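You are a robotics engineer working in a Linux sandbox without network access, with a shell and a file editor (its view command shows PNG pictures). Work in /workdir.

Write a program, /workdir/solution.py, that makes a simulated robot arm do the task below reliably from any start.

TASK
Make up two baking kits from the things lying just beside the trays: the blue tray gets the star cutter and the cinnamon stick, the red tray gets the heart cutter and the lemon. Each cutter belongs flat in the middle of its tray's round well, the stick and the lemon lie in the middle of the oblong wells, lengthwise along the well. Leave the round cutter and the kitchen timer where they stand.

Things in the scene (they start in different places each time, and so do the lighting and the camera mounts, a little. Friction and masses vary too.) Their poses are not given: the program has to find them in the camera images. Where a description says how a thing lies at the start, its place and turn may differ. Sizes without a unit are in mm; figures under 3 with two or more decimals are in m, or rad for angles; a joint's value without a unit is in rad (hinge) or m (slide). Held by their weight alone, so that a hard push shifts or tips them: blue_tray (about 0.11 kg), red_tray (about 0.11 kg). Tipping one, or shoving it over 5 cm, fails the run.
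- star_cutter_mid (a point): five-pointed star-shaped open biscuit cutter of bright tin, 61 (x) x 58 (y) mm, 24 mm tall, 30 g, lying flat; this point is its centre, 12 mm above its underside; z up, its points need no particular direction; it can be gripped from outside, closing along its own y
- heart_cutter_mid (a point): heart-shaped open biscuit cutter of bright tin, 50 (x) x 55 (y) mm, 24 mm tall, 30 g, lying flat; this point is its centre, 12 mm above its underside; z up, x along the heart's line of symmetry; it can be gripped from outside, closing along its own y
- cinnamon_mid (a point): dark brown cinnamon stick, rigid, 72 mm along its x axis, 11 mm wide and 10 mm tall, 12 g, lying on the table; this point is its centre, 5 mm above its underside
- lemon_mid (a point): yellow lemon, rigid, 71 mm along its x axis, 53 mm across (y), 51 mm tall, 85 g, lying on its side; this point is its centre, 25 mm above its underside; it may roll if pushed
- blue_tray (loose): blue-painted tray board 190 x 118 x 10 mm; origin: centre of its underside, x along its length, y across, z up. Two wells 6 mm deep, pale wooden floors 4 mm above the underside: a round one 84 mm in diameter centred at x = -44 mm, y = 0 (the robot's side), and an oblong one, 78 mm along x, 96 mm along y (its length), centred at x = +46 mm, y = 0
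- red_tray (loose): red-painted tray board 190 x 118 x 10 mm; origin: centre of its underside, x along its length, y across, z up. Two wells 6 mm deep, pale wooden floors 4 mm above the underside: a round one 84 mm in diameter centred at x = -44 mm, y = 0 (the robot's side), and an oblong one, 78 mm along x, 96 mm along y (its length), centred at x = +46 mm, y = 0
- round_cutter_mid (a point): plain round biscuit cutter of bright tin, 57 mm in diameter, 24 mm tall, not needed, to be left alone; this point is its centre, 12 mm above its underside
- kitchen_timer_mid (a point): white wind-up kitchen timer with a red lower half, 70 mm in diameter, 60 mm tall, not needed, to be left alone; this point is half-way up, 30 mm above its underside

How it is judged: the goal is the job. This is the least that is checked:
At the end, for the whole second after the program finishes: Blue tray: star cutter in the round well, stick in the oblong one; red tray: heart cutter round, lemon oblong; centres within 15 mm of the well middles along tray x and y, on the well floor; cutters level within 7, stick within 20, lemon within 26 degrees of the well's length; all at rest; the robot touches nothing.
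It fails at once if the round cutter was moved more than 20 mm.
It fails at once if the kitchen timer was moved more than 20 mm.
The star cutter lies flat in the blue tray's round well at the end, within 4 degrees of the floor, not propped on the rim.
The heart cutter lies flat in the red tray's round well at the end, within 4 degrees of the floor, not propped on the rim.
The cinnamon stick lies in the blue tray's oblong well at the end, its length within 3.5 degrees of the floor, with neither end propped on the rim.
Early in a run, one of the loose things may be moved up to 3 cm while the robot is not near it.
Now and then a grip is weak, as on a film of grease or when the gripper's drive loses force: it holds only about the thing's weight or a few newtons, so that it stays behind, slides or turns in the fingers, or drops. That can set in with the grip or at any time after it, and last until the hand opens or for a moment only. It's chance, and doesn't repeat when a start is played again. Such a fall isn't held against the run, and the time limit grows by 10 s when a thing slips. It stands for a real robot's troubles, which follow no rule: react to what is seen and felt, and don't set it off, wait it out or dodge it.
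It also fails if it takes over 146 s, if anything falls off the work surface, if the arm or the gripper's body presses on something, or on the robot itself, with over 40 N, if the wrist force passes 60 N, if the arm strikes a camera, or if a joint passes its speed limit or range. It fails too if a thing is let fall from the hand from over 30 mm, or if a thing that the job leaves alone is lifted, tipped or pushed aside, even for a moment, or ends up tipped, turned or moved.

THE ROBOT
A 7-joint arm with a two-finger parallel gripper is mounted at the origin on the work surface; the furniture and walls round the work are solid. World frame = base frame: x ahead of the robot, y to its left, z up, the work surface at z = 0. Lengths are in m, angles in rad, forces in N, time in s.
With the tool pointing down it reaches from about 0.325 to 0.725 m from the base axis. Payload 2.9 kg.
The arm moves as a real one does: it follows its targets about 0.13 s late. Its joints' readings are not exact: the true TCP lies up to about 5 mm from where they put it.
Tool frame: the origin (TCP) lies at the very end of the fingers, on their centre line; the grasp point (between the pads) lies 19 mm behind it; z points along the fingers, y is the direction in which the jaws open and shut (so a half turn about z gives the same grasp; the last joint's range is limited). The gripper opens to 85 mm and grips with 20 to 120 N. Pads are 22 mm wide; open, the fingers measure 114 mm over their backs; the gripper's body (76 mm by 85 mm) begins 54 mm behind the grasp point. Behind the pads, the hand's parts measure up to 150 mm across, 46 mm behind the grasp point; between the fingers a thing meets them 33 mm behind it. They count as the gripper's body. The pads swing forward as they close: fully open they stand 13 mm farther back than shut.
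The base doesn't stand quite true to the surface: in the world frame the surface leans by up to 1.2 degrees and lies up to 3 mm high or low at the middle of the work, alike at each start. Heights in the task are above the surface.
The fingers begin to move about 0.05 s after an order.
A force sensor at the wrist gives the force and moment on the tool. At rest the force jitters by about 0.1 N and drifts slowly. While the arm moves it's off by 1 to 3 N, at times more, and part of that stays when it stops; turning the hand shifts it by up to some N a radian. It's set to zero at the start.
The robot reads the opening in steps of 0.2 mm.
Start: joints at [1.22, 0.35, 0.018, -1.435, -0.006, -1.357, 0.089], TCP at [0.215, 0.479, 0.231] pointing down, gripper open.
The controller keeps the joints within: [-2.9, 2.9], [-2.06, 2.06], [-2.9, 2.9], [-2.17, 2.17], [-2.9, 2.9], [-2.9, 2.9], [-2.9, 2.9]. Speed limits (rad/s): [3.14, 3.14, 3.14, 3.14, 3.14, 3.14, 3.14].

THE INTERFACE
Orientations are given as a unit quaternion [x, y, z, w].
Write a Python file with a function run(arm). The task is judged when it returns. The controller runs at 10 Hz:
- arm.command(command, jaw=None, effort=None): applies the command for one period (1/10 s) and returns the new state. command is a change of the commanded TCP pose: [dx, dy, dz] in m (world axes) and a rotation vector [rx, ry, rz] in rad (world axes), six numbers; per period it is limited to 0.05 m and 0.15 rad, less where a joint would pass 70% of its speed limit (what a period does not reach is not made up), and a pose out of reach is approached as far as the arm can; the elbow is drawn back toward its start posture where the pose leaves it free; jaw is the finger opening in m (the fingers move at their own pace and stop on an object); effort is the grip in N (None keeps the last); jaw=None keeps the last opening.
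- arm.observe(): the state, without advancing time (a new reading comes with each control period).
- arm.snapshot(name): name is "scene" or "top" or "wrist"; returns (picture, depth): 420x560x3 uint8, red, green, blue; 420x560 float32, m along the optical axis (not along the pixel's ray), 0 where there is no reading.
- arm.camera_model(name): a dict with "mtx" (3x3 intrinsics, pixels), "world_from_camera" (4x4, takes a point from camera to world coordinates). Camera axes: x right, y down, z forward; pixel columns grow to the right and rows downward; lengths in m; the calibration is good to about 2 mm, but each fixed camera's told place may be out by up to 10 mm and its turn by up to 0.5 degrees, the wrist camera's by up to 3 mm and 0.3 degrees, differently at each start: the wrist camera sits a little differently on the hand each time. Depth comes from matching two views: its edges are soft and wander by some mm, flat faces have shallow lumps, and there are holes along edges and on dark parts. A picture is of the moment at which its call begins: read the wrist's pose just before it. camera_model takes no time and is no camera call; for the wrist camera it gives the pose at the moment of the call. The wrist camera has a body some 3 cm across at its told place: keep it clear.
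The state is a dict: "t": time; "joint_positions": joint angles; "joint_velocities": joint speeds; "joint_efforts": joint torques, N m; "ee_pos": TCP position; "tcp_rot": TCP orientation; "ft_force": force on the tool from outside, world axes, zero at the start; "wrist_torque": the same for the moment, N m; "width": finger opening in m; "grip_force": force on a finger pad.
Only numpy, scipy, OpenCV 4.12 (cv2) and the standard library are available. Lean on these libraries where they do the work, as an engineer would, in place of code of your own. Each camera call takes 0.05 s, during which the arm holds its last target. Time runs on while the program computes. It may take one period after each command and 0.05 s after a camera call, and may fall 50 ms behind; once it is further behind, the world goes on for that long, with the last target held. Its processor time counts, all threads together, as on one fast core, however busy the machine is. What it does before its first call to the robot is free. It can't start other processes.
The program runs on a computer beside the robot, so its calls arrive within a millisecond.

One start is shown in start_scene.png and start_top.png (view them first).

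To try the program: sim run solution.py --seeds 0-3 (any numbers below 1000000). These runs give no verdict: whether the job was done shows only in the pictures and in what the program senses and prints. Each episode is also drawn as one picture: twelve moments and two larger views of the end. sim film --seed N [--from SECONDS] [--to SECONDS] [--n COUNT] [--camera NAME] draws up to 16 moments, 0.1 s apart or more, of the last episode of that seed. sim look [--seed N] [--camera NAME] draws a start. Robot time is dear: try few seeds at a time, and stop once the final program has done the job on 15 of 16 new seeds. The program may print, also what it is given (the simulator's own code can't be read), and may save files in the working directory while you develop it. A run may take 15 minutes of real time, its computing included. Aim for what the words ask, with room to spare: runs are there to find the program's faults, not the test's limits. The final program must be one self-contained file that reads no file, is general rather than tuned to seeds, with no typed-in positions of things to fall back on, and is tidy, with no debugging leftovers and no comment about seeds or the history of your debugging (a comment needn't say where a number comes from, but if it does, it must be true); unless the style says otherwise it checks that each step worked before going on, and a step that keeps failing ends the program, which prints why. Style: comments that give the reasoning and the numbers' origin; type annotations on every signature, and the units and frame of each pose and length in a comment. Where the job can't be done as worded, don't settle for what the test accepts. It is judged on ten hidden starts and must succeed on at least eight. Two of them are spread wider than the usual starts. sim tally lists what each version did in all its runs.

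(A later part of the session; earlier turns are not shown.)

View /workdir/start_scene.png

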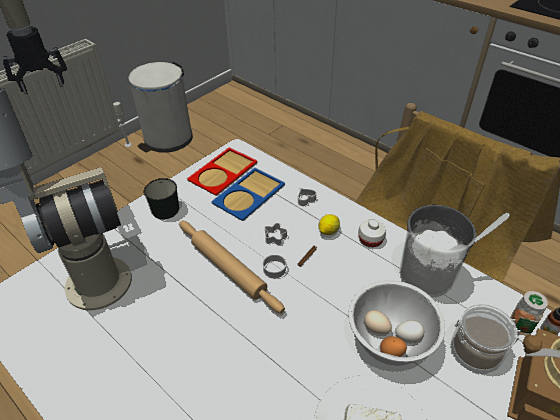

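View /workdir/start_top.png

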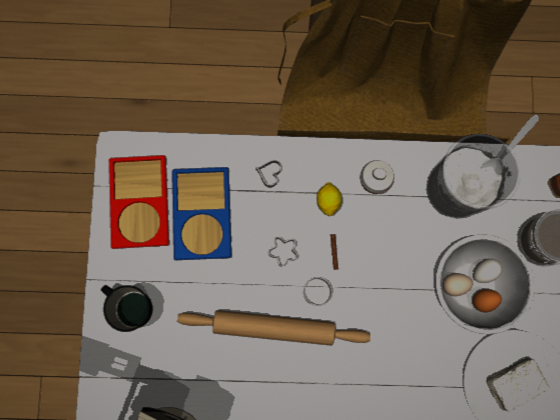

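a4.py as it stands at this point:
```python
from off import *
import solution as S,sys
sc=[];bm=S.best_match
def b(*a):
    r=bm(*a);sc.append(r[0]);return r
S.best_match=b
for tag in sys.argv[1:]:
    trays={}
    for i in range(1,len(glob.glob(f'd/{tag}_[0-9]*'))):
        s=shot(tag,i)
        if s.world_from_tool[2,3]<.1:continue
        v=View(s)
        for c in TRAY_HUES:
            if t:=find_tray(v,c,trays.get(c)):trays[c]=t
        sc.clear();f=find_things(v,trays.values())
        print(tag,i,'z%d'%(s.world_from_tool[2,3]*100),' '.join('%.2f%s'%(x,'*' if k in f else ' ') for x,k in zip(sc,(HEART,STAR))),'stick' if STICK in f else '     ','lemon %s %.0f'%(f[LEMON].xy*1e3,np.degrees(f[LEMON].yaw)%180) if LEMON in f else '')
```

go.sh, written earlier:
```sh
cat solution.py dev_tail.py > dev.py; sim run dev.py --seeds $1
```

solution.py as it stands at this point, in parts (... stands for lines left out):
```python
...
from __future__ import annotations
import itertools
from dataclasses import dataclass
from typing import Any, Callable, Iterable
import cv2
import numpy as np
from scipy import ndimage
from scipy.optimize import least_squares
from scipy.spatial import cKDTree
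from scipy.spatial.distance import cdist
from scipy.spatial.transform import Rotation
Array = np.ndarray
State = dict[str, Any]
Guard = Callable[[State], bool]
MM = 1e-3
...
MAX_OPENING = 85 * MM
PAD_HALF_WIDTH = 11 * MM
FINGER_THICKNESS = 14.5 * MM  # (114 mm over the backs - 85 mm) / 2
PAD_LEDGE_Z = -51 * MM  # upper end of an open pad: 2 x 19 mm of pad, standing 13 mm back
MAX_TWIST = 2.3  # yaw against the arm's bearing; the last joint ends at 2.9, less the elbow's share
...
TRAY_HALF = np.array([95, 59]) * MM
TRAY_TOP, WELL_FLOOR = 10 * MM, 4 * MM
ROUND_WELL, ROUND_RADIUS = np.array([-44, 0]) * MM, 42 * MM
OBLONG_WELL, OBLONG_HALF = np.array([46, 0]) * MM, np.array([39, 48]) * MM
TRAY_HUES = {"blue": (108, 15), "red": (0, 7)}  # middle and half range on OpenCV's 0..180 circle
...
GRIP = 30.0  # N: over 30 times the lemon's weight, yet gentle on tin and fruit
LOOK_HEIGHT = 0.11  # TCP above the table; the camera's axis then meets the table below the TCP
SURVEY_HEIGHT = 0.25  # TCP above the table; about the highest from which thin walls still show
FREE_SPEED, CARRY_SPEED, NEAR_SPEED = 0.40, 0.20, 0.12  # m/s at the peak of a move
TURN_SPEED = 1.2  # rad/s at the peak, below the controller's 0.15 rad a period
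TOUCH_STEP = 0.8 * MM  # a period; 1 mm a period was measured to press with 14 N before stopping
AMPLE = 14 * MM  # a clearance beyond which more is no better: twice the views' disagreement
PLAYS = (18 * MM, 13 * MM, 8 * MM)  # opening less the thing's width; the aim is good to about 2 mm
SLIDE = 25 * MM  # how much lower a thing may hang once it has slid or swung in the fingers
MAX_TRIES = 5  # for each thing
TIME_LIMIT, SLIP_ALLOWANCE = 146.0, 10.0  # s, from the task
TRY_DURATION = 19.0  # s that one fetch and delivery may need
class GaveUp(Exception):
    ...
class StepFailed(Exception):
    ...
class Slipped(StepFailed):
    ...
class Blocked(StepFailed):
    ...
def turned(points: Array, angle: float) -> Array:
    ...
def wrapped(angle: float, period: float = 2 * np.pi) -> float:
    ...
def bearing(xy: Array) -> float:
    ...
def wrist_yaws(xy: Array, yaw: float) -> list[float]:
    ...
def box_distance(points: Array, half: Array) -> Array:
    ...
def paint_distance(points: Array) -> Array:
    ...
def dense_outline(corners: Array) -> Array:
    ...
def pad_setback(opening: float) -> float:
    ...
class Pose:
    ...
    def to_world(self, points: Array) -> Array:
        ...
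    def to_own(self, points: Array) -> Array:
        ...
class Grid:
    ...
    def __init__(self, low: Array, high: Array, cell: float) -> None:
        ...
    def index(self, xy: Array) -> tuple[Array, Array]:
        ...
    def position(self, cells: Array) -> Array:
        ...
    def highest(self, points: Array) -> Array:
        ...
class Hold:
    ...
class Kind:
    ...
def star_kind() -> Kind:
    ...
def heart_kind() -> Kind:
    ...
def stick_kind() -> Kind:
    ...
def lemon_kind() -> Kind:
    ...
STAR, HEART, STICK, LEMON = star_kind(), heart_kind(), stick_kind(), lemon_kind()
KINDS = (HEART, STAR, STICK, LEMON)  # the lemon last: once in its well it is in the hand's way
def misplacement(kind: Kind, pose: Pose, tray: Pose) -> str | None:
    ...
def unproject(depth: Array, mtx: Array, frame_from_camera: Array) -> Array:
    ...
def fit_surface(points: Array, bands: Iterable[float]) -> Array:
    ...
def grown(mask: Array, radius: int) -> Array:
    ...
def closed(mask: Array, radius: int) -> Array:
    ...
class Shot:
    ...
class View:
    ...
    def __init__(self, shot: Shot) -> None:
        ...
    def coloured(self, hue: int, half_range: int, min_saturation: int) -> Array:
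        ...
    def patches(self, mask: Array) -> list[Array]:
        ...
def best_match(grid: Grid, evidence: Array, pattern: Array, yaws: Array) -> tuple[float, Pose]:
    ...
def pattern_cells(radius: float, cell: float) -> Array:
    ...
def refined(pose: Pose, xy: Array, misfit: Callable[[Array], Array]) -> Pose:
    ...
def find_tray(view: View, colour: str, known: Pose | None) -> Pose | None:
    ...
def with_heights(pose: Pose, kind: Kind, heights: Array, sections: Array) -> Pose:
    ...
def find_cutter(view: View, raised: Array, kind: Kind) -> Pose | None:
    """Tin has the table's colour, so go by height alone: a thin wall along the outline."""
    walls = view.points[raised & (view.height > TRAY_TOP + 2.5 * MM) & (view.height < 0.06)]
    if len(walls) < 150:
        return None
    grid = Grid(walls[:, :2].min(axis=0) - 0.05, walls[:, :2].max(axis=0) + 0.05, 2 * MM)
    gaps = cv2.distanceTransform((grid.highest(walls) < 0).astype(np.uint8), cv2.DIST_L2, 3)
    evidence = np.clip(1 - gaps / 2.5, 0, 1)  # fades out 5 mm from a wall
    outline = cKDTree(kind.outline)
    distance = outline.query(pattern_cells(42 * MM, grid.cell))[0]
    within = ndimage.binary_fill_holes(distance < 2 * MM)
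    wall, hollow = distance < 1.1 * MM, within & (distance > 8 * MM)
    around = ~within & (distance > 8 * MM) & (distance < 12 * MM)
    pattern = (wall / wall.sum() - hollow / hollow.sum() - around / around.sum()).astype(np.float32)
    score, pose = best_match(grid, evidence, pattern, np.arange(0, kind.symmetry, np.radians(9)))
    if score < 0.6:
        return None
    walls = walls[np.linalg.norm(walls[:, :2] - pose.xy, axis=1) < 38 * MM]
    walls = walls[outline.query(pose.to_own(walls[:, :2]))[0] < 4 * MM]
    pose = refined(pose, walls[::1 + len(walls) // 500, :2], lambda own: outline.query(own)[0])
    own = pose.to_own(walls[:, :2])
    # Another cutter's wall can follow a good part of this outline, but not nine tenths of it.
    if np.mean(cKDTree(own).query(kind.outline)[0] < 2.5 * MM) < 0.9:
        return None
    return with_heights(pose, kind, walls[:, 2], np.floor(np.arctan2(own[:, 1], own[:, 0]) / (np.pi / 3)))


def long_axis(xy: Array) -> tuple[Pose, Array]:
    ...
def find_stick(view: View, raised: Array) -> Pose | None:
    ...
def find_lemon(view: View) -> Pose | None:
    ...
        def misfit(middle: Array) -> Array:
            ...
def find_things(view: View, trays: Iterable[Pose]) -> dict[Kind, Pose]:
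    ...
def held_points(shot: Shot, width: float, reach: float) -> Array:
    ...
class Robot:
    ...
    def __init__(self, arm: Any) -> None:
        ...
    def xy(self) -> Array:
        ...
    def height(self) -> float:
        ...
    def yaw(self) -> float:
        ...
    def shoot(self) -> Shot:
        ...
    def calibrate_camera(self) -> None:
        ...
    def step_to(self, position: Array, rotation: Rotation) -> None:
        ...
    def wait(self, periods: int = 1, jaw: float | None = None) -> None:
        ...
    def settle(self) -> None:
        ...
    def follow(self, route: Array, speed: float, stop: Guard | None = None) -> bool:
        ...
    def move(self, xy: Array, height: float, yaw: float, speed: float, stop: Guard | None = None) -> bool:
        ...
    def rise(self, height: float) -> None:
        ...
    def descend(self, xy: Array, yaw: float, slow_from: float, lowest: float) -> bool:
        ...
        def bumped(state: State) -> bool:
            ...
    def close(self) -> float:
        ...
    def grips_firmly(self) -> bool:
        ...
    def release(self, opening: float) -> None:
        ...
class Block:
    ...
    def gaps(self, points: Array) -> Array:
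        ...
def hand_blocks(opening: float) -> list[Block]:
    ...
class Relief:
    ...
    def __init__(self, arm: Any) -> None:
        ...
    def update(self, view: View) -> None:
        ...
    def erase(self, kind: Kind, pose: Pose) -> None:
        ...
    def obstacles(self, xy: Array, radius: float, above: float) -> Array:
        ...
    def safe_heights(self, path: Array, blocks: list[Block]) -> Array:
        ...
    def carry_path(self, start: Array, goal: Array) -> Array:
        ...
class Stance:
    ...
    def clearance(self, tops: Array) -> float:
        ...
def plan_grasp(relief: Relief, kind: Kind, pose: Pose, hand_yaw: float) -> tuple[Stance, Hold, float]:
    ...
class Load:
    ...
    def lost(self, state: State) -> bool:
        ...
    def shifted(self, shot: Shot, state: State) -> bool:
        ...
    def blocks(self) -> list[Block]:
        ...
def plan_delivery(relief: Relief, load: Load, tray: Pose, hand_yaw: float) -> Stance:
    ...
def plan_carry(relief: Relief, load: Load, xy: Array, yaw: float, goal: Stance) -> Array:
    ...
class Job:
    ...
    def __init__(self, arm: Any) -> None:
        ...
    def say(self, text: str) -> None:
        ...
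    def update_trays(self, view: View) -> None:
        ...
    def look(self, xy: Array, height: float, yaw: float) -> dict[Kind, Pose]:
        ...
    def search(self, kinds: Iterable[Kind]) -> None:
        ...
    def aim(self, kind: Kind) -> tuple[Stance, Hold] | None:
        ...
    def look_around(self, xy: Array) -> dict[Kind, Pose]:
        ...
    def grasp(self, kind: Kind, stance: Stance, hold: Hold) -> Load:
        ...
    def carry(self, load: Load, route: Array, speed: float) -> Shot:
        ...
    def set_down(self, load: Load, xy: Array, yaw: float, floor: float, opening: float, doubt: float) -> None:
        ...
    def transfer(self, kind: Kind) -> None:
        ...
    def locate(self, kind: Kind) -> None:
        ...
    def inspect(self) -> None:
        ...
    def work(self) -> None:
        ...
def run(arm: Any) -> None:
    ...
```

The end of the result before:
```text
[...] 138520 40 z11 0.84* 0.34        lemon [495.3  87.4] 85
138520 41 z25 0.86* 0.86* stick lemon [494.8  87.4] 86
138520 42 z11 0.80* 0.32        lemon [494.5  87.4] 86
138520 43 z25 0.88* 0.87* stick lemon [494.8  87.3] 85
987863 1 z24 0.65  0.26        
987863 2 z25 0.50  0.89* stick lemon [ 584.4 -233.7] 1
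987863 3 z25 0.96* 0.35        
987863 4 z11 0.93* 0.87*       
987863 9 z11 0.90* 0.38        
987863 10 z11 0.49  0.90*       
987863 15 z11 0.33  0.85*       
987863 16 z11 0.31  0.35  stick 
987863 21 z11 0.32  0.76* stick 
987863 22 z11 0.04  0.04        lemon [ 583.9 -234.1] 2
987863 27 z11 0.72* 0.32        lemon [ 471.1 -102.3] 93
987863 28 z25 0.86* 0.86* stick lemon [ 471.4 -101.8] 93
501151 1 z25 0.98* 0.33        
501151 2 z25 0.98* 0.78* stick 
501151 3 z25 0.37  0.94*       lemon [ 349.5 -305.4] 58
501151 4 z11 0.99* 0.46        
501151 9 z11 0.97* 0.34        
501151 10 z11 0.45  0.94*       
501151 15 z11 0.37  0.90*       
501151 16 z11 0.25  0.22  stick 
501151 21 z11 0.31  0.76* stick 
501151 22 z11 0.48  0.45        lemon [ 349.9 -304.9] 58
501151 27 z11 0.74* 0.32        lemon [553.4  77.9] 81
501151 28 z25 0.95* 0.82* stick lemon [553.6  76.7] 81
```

```bash
cd /workdir; sed -i 's/walls = view.points\[raised & (view/walls = view.points[raised \& view.solid \& (view/' solution.py; python3 a4.py 651385 138520 987863 501151 | grep -oE "[01]\.[0-9]{2}\*?" | sort | awk '$1+0>0.45' | tr '\n' ' '; echo; bash go.sh 6-9
```

```text
0.47 0.47 0.47 0.47 0.48 0.49 0.50 0.56 0.66 0.68 0.72 0.76 0.80 0.81* 0.82 0.82* 0.83* 0.85* 0.86* 0.86* 0.87* 0.88* 0.88* 0.89* 0.89* 0.89* 0.89* 0.89* 0.89* 0.89* 0.89* 0.90* 0.90* 0.90* 0.90* 0.90* 0.91* 0.91* 0.91* 0.91* 0.91* 0.92* 0.92* 0.92* 0.92* 0.92* 0.93* 0.93* 0.93* 0.93* 0.93* 0.93* 0.93* 0.93* 0.93* 0.94* 0.94* 0.94* 0.94* 0.94* 0.94* 0.95* 0.95* 0.96* 0.96* 0.96* 0.97* 0.97* 0.98* 
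seed 6: ran (75.7 s, 1.75 s of it while the program computed)
  peaks (forces smoothed over 0.04 s; joint_speed as a share of its limit): {'wrist_N': 11.06, 'joint_speed': 0.53}
  printed:
    tag 085178
    cam [ 0.5  0.4 -1.9]
      3.4  look#1 [411 -12 263]
      5.5  look#2 [518 -61 254] heart(504 -285 b0)
      8.1  look#3 [ 363 -334  255] star (460 -381 b0) cinna(370 -343 b0)
     10.2  look#4 [ 525 -328  253] heart(502 -287 b0) star (460 -381 b0) cinna(370 -343 b0) lemon(590 -298 b1)
     12.1  look#5 [ 499 -279  114] heart(502 -287 b0) lemon(591 -298 b1)
     14.4  descend touch False h-lowest 0.0 xyerr [-0.1  0.1]
     14.9  grasp heart cutter w 47.7/48 F 31 hang 5.9 clear 26 open 66 n 8684 yaw 0.48 q7 -0.88 [ 500.9 -279.9]
     15.7  shifted False F 31 w 47.7 z 33
     20.1  shifted False F 31 w 47.7 z 35
     22.6  descend touch True h-lowest 3.2 xyerr [ 1.2 -0.1]
     24.6  look#10 [404 -80 115] heart IN[0.6 0.1] a0 b3.8 s1.1
    [ 24.5 s] heart cutter: in place
     28.6  look#11 [ 461 -378  115] star (460 -381 b0) cinna(370 -342 b0)
     31.6  descend touch False h-lowest -0.0 xyerr [ 0.3 -0.2]
     32.3  grasp star cutter w 56.7/59 F 33 hang 3.8 clear 49 open 77 n 11029 yaw -0.66 q7 0.05 [ 461.9 -378.9]
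     33.0  shifted False F 32 w 56.7 z 33
     38.8  shifted False F 32 w 56.7 z 36
     40.4  descend touch True h-lowest 4.8 xyerr [-0. -0.]
     42.5  look#16 [480  75 114] star  IN[ 0.9 -0. ] a0 b4.1 s0.4
    [ 42.3 s] star cutter: in place
     44.6  look#17 [ 369 -343  116] cinna(371 -342 b0)
     47.1  descend touch False h-lowest -0.0 xyerr [0.1 0.3]
     47.6  grasp cinnamon stick w 9.5/11 F 31 hang 2.4 clear 52 open 29 n 1241 yaw -1.07 q7 0.40 [ 371.2 -342.5]
     48.4  shifted False F 30 w 9.5 z 31
     53.1  shifted False F 30 w 9.5 z 28
     55.0  descend touch True h-lowest 3.9 xyerr [-0.5 -0.2]
     57.0  look#22 [567  73 112] star  IN[ 1.6 -0.2] a0 b4.1 s0.6 cinna IN[-0.2 -0.2] a-0 b4.8 s0.4
    [ 56.9 s] cinnamon stick: in place
     59.6  look#23 [ 591 -298  113] lemon(591 -298 b1)
     62.0  descend touch False h-lowest 0.0 xyerr [-0.9  0.3]
     62.6  grasp lemon w 50.2/53 F 31 hang 7.0 clear 44 open 71 n 24862 yaw -1.75 q7 1.38 [ 591.2 -298.1]
     63.4  shifted False F 31 w 50.2 z 33
     67.2  shifted False F 31 w 50.2 z 35
     68.8  descend touch True h-lowest 3.4 xyerr [-0.6  0. ]
     70.9  look#28 [498 -84 113] heart IN[ 0.8 -0.4] a0 b3.9 s1.2 lemon IN[-0.6 -0. ] a-0 b4.6 s0.0
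    [ 70.7 s] lemon: in place
     74.3  look#29 [487  -4 254] heart IN[ 0.8 -0.2] a0 b2.3 s2.1 star  IN[1.4 0.6] a0 b2.5 s1.8 cinna IN[-0.4 -0.2] a-0 b4.2 s0.6 lemon IN[-0.2  0.7] a1 b4.6 s0.0
    [ 74.1 s] both kits are made up
seed 7: ran (75.58 s, 1.72 s of it while the program computed)
  peaks (forces smoothed over 0.04 s; joint_speed as a share of its limit): {'wrist_N': 12.95, 'joint_speed': 0.33}
  printed:
    tag 700098
    cam [ 0.5 -1.5 -0.3]
      3.4  look#1 [414  -6 256] lemon(389 -230 b0)
      5.5  look#2 [524 -55 253] cinna(568 -224 b0)
      8.0  look#3 [ 366 -328  255] star (348 -326 b0) lemon(386 -232 b1)
     10.2  look#4 [ 528 -322  253] heart(570 -345 b0) star (348 -326 b0) cinna(566 -223 b0) lemon(387 -231 b0)
     12.2  look#5 [ 578 -349  112] heart(571 -345 b0)
     14.8  descend touch False h-lowest 0.0 xyerr [-0.3  0.2]
     15.3  grasp heart cutter w 54.1/55 F 32 hang 4.6 clear 59 open 73 n 10362 yaw -0.47 q7 0.04 [ 579.  -349.1]
     16.1  shifted False F 32 w 54.1 z 31
     20.8  shifted False F 32 w 54.1 z 34
     22.5  descend touch True h-lowest 3.0 xyerr [-0.8 -0.6]
     24.8  look#10 [427  69 114] heart IN[-0.5 -0.9] a0 b3.8 s0.9
    [ 24.6 s] heart cutter: in place
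     27.6  look#11 [ 345 -326  113] star (349 -325 b0)
     30.3  descend touch False h-lowest 0.0 xyerr [ 0.4 -0.5]
     31.0  grasp star cutter w 55.6/59 F 32 hang 3.8 clear 27 open 77 n 10219 yaw -1.51 q7 0.80 [ 345.8 -325.5]
     31.7  shifted False F 31 w 55.6 z 38
     37.1  shifted False F 31 w 55.6 z 35
     39.4  descend touch True h-lowest 4.9 xyerr [ 1.6 -0.1]
     41.5  look#16 [468 -75 115] star  IN[ 1.7 -0.8] a0 b3.8 s0.5
    [ 41.3 s] star cutter: in place
     43.3  look#17 [ 574 -210  113] cinna(567 -224 b1)
     45.7  descend touch False h-lowest -0.0 xyerr [-0.2 -0.5]
     46.2  grasp cinnamon stick w 9.4/11 F 31 hang 2.4 clear 18 open 29 n 802 yaw 1.03 q7 -1.27 [ 575.4 -210.4]
     47.0  shifted False F 31 w 9.4 z 29
     50.5  shifted False F 31 w 9.4 z 29
     52.2  descend touch True h-lowest 3.6 xyerr [-0.7  0.1]
     54.2  look#22 [554 -62 112] star  IN[ 1.8 -0.4] a0 b3.8 s0.5 cinna IN[-1.1  0.4] a-0 b4.5 s0.5
    [ 54.1 s] cinnamon stick: in place
     57.2  look#23 [ 387 -231  115] lemon(388 -231 b0)
     60.0  descend touch False h-lowest 0.0 xyerr [ 0.3 -0.3]
     60.6  grasp lemon w 50.1/53 F 30 hang 7.0 clear 41 open 71 n 24640 yaw 0.10 q7 -0.59 [ 388.4 -230.6]
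     61.4  shifted False F 31 w 50.1 z 36
     67.0  shifted False F 31 w 50.1 z 35
     68.7  descend touch True h-lowest 5.2 xyerr [-0.4 -0.1]
     70.8  look#28 [516  82 113] heart IN[-0.2  0.5] a0 b3.6 s0.7 lemon IN[-0.8 -0.2] a1 b4.7 s0.0
    [ 70.6 s] lemon: in place
     74.2  look#29 [490   1 254] heart IN[ 0.  -0.5] a0 b2.4 s1.2 star  IN[ 2.  -1.1] a0 b2.3 s2.6 cinna IN[-0.8  0.2] a0 b3.9 s0.7 lemon IN[-0.8 -1.7] a-1 b5.0 s0.0
    [ 74.0 s] both kits are made up
seed 8: ran (93.18 s, 2.28 s of it while the program computed)
  peaks (forces smoothed over 0.04 s; joint_speed as a share of its limit): {'wrist_N': 12.7, 'joint_speed': 0.6}
  printed:
    tag 130610
    cam [ 0.2 -1.6 -0.7]
      3.5  look#1 [414 -16 262] cinna(408 -222 b0)
      5.6  look#2 [521 -37 255] cinna(408 -221 b0) lemon(565 -192 b1)
      8.1  look#3 [ 372 -328  256] star (481 -379 b0) cinna(407 -224 b0)
     10.3  look#4 [ 522 -334  254] heart(523 -300 b0) star (481 -378 b0) cinna(407 -223 b0) lemon(564 -194 b0)
     11.8  look#5 [ 514 -302  115] heart(524 -300 b0)
     14.1  descend touch False h-lowest -0.0 xyerr [-0.1  0. ]
    [ 15.0 s] heart cutter: the grip is 54 mm and 10 N, not about 55 mm and 30 N
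     16.6  look#7 [ 515 -303  113] heart(524 -300 b0)
     17.2  look#8 [ 515 -303  114] heart(524 -300 b0)
     19.6  descend touch False h-lowest -0.0 xyerr [-0.2 -0.1]
     20.2  grasp heart cutter w 54.1/55 F 32 hang 4.6 clear 16 open 73 n 8821 yaw 0.36 q7 -0.78 [ 515.5 -303.3]
     20.9  shifted False F 32 w 54.1 z 32
     24.4  shifted False F 32 w 54.1 z 33
     26.2  descend touch True h-lowest 3.6 xyerr [-0.6  0. ]
     28.3  look#13 [452 -54 113] heart IN[-0.7  0.2] a0 b3.8 s1.3
    [ 28.1 s] heart cutter: in place
     30.8  look#14 [ 480 -374  113] star (481 -378 b0)
     32.8  look#15 [ 479 -380  113] star (481 -378 b0)
     35.7  descend touch False h-lowest 0.0 xyerr [ 0.4 -0.3]
     36.4  grasp star cutter w 55.6/59 F 31 hang 3.8 clear 67 open 77 n 10076 yaw -0.66 q7 0.08 [ 479.4 -380.4]
     37.1  shifted False F 30 w 55.6 z 32
     43.4  shifted False F 30 w 55.6 z 38
     45.2  descend touch True h-lowest 4.7 xyerr [-0.2 -0.1]
     47.3  look#20 [402  98 115] heart IN[-1.   1.4] a0 b4.2 s0.5 star  IN[-1.  -0.1] a0 b3.9 s0.3
    [ 47.1 s] star cutter: in place
     49.5  look#21 [ 405 -224  117] cinna(408 -223 b0)
     51.8  descend touch False h-lowest 0.0 xyerr [0.1 0.4]
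     52.4  grasp cinnamon stick w 7.9/11 F 29 hang 7.4 clear 6 open 19 n 349 yaw 1.19 q7 -1.62 [ 407.6 -222.8]
     53.1  shifted False F 29 w 7.9 z 36
     58.2  shifted False F 29 w 7.9 z 35
     59.9  descend touch True h-lowest 3.8 xyerr [-0.8 -0.2]
     61.9  look#26 [492 105 114] star  IN[-0.8  0.4] a0 b3.7 s0.4 cinna IN[-1.2 -0.9] a0 b4.6 s0.5
    [ 61.8 s] cinnamon stick: in place
     64.9  look#27 [ 564 -193  114] lemon(565 -192 b0)
     67.8  descend touch False h-lowest -0.0 xyerr [ 0.7 -0.2]
     68.5  grasp lemon w 50.1/53 F 31 hang 7.0 clear 29 open 71 n 24000 yaw 0.24 q7 -0.49 [ 564.7 -192.4]
     69.2  shifted False F 31 w 50.1 z 36
     73.2  shifted True F 14 w 48.5 z 34
    [ 73.1 s] lemon: it slid in the fingers on the way
     76.2  descend touch True h-lowest 11.6 xyerr [-0.2  0. ]
     78.2  look#32 [551 -55 113] heart IN[-0.7  0.8] a0 b3.8 s1.3 lemon IN[-9.   0.2] a-15 b4.5 s0.0
    [ 78.1 s] lemon: once put down it is 9 mm from the middle of its well
     78.9  look#33 [551 -55 114] heart IN[-0.6  0.8] a0 b3.8 s1.4 lemon IN[-9.2  0.2] a-16 b4.5 s0.0
     80.0  look#34 [543 -54 114] heart IN[-0.6  0.8] a0 b3.7 s1.2 lemon IN[-9.   0.3] a-16 b4.6 s0.0
     82.3  descend touch False h-lowest -0.0 xyerr [-0.2  0. ]
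     82.8  grasp lemon w 50.1/53 F 31 hang 7.0 clear 13 open 61 n 25078 yaw 1.26 q7 -1.29 [543.  -54.7]
     83.6  shifted False F 31 w 50.1 z 37
     85.1  shifted False F 31 w 50.1 z 33
     86.4  descend touch True h-lowest 4.4 xyerr [-0.9 -0.2]
     88.5  look#39 [551 -55 113] heart IN[-0.5  0.6] a0 b3.9 s1.0 cinna(532 -44 b18) lemon IN[-3.   0.1] a-1 b4.6 s0.0
    [ 88.3 s] lemon: in place
     91.8  look#40 [478  24 254] heart IN[-0.6  0.2] a0 b1.9 s1.4 star  IN[-1.  -0.1] a0 b2.4 s1.9 cinna IN[-1.5  0.6] a0 b4.2 s0.6 lemon IN[-2.9 -0.1] a-1 b4.5 s0.0
    [ 91.6 s] both kits are made up
seed 9: ran (70.05 s, 2.0 s of it while the program computed)
  peaks (forces smoothed over 0.04 s; joint_speed as a share of its limit): {'wrist_N': 10.93, 'joint_speed': 0.51}
  printed:
    tag 013920
    cam [ 0.6  0.5 -0.7]
      3.4  look#1 [411   0 260] cinna(398 -179 b0)
      5.5  look#2 [533 -22 254] heart(467 -245 b0) star (562 -260 b0)
      8.2  look#3 [ 369 -322  255] heart(465 -247 b0) cinna(396 -180 b0)
     10.4  look#4 [ 534 -313  254] heart(465 -247 b0) star (560 -262 b0) lemon(490 -394 b0)
     11.9  look#5 [ 471 -250  114] heart(466 -246 b0) star (560 -261 b0) cinna(396 -178 b0)
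     14.3  descend touch False h-lowest 0.0 xyerr [-0.1  0. ]
     14.9  grasp heart cutter w 54.1/55 F 33 hang 4.6 clear 19 open 73 n 10214 yaw -0.49 q7 0.07 [ 473.7 -250.7]
     15.6  shifted False F 32 w 54.1 z 32
     19.4  shifted False F 32 w 54.1 z 35
     20.9  descend touch True h-lowest 3.3 xyerr [-0.7 -0.1]
     23.1  look#10 [416  89 115] heart IN[-0.5  0.1] a0 b3.8 s0.9
    [ 23.0 s] heart cutter: in place
     25.1  look#11 [ 558 -265  115] star (560 -261 b0)
     27.6  descend touch False h-lowest -0.0 xyerr [-0.1  0.1]
     28.2  grasp star cutter w 56.7/59 F 33 hang 3.8 clear 26 open 77 n 11916 yaw -0.48 q7 0.15 [ 559.  -263.9]
     29.0  shifted False F 9 w 57.4 z 30
     32.5  shifted False F 34 w 56.5 z 33
     33.8  descend touch True h-lowest 5.8 xyerr [-0.6 -0. ]
     36.0  look#16 [383 -30 115] star  IN[-1.   0.3] a0 b3.9 s0.6
    [ 35.7 s] star cutter: in place
     38.4  look#17 [ 396 -178  115] cinna(396 -179 b1)
     40.8  descend touch False h-lowest -0.0 xyerr [-0.1  0. ]
     41.3  grasp cinnamon stick w 9.5/11 F 31 hang 2.4 clear 55 open 29 n 1240 yaw -1.68 q7 1.29 [ 396.1 -178.7]
     42.1  shifted False F 30 w 9.5 z 31
     44.5  shifted False F 30 w 9.5 z 30
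     46.1  descend touch True h-lowest 4.0 xyerr [-0.2 -0.1]
     48.2  look#22 [475 -23 113] star  IN[-0.7  0.2] a0 b3.8 s0.6 cinna IN[-0.1  0.7] a-1 b4.6 s0.3
    [ 48.0 s] cinnamon stick: in place
     51.3  look#23 [ 489 -393  115] lemon(489 -394 b0)
     53.7  descend touch False h-lowest 0.0 xyerr [-0.3  0.2]
     54.3  grasp lemon w 50.1/53 F 31 hang 7.0 clear 39 open 71 n 25296 yaw -0.05 q7 -0.50 [ 488.8 -393.7]
     55.1  shifted False F 31 w 50.1 z 34
     61.8  shifted False F 31 w 50.1 z 36
     63.4  descend touch True h-lowest 3.5 xyerr [-0.4 -0.2]
     65.5  look#28 [502 105 113] heart IN[-0.4  0.4] a0 b3.7 s1.4 lemon IN[ 0.2 -0.5] a0 b4.6 s0.0
    [ 65.3 s] lemon: in place
     68.7  look#29 [443  37 255] heart IN[-0.5  0.6] a0 b2.0 s2.9 star  IN[-0.6  0.8] a0 b2.2 s2.0 cinna IN[-0.4 -0.6] a-0 b4.0 s0.2 lemon IN[-0.1 -0.3] a-0 b4.7 s0.0
    [ 68.5 s] both kits are made up
seed 6 drawn, picture: /workdir/pics/film_11_6.png
seed 7 drawn, picture: /workdir/pics/film_11_7.png
seed 8 drawn, picture: /workdir/pics/film_11_8.png
seed 9 drawn, picture: /workdir/pics/film_11_9.png
4 run
```

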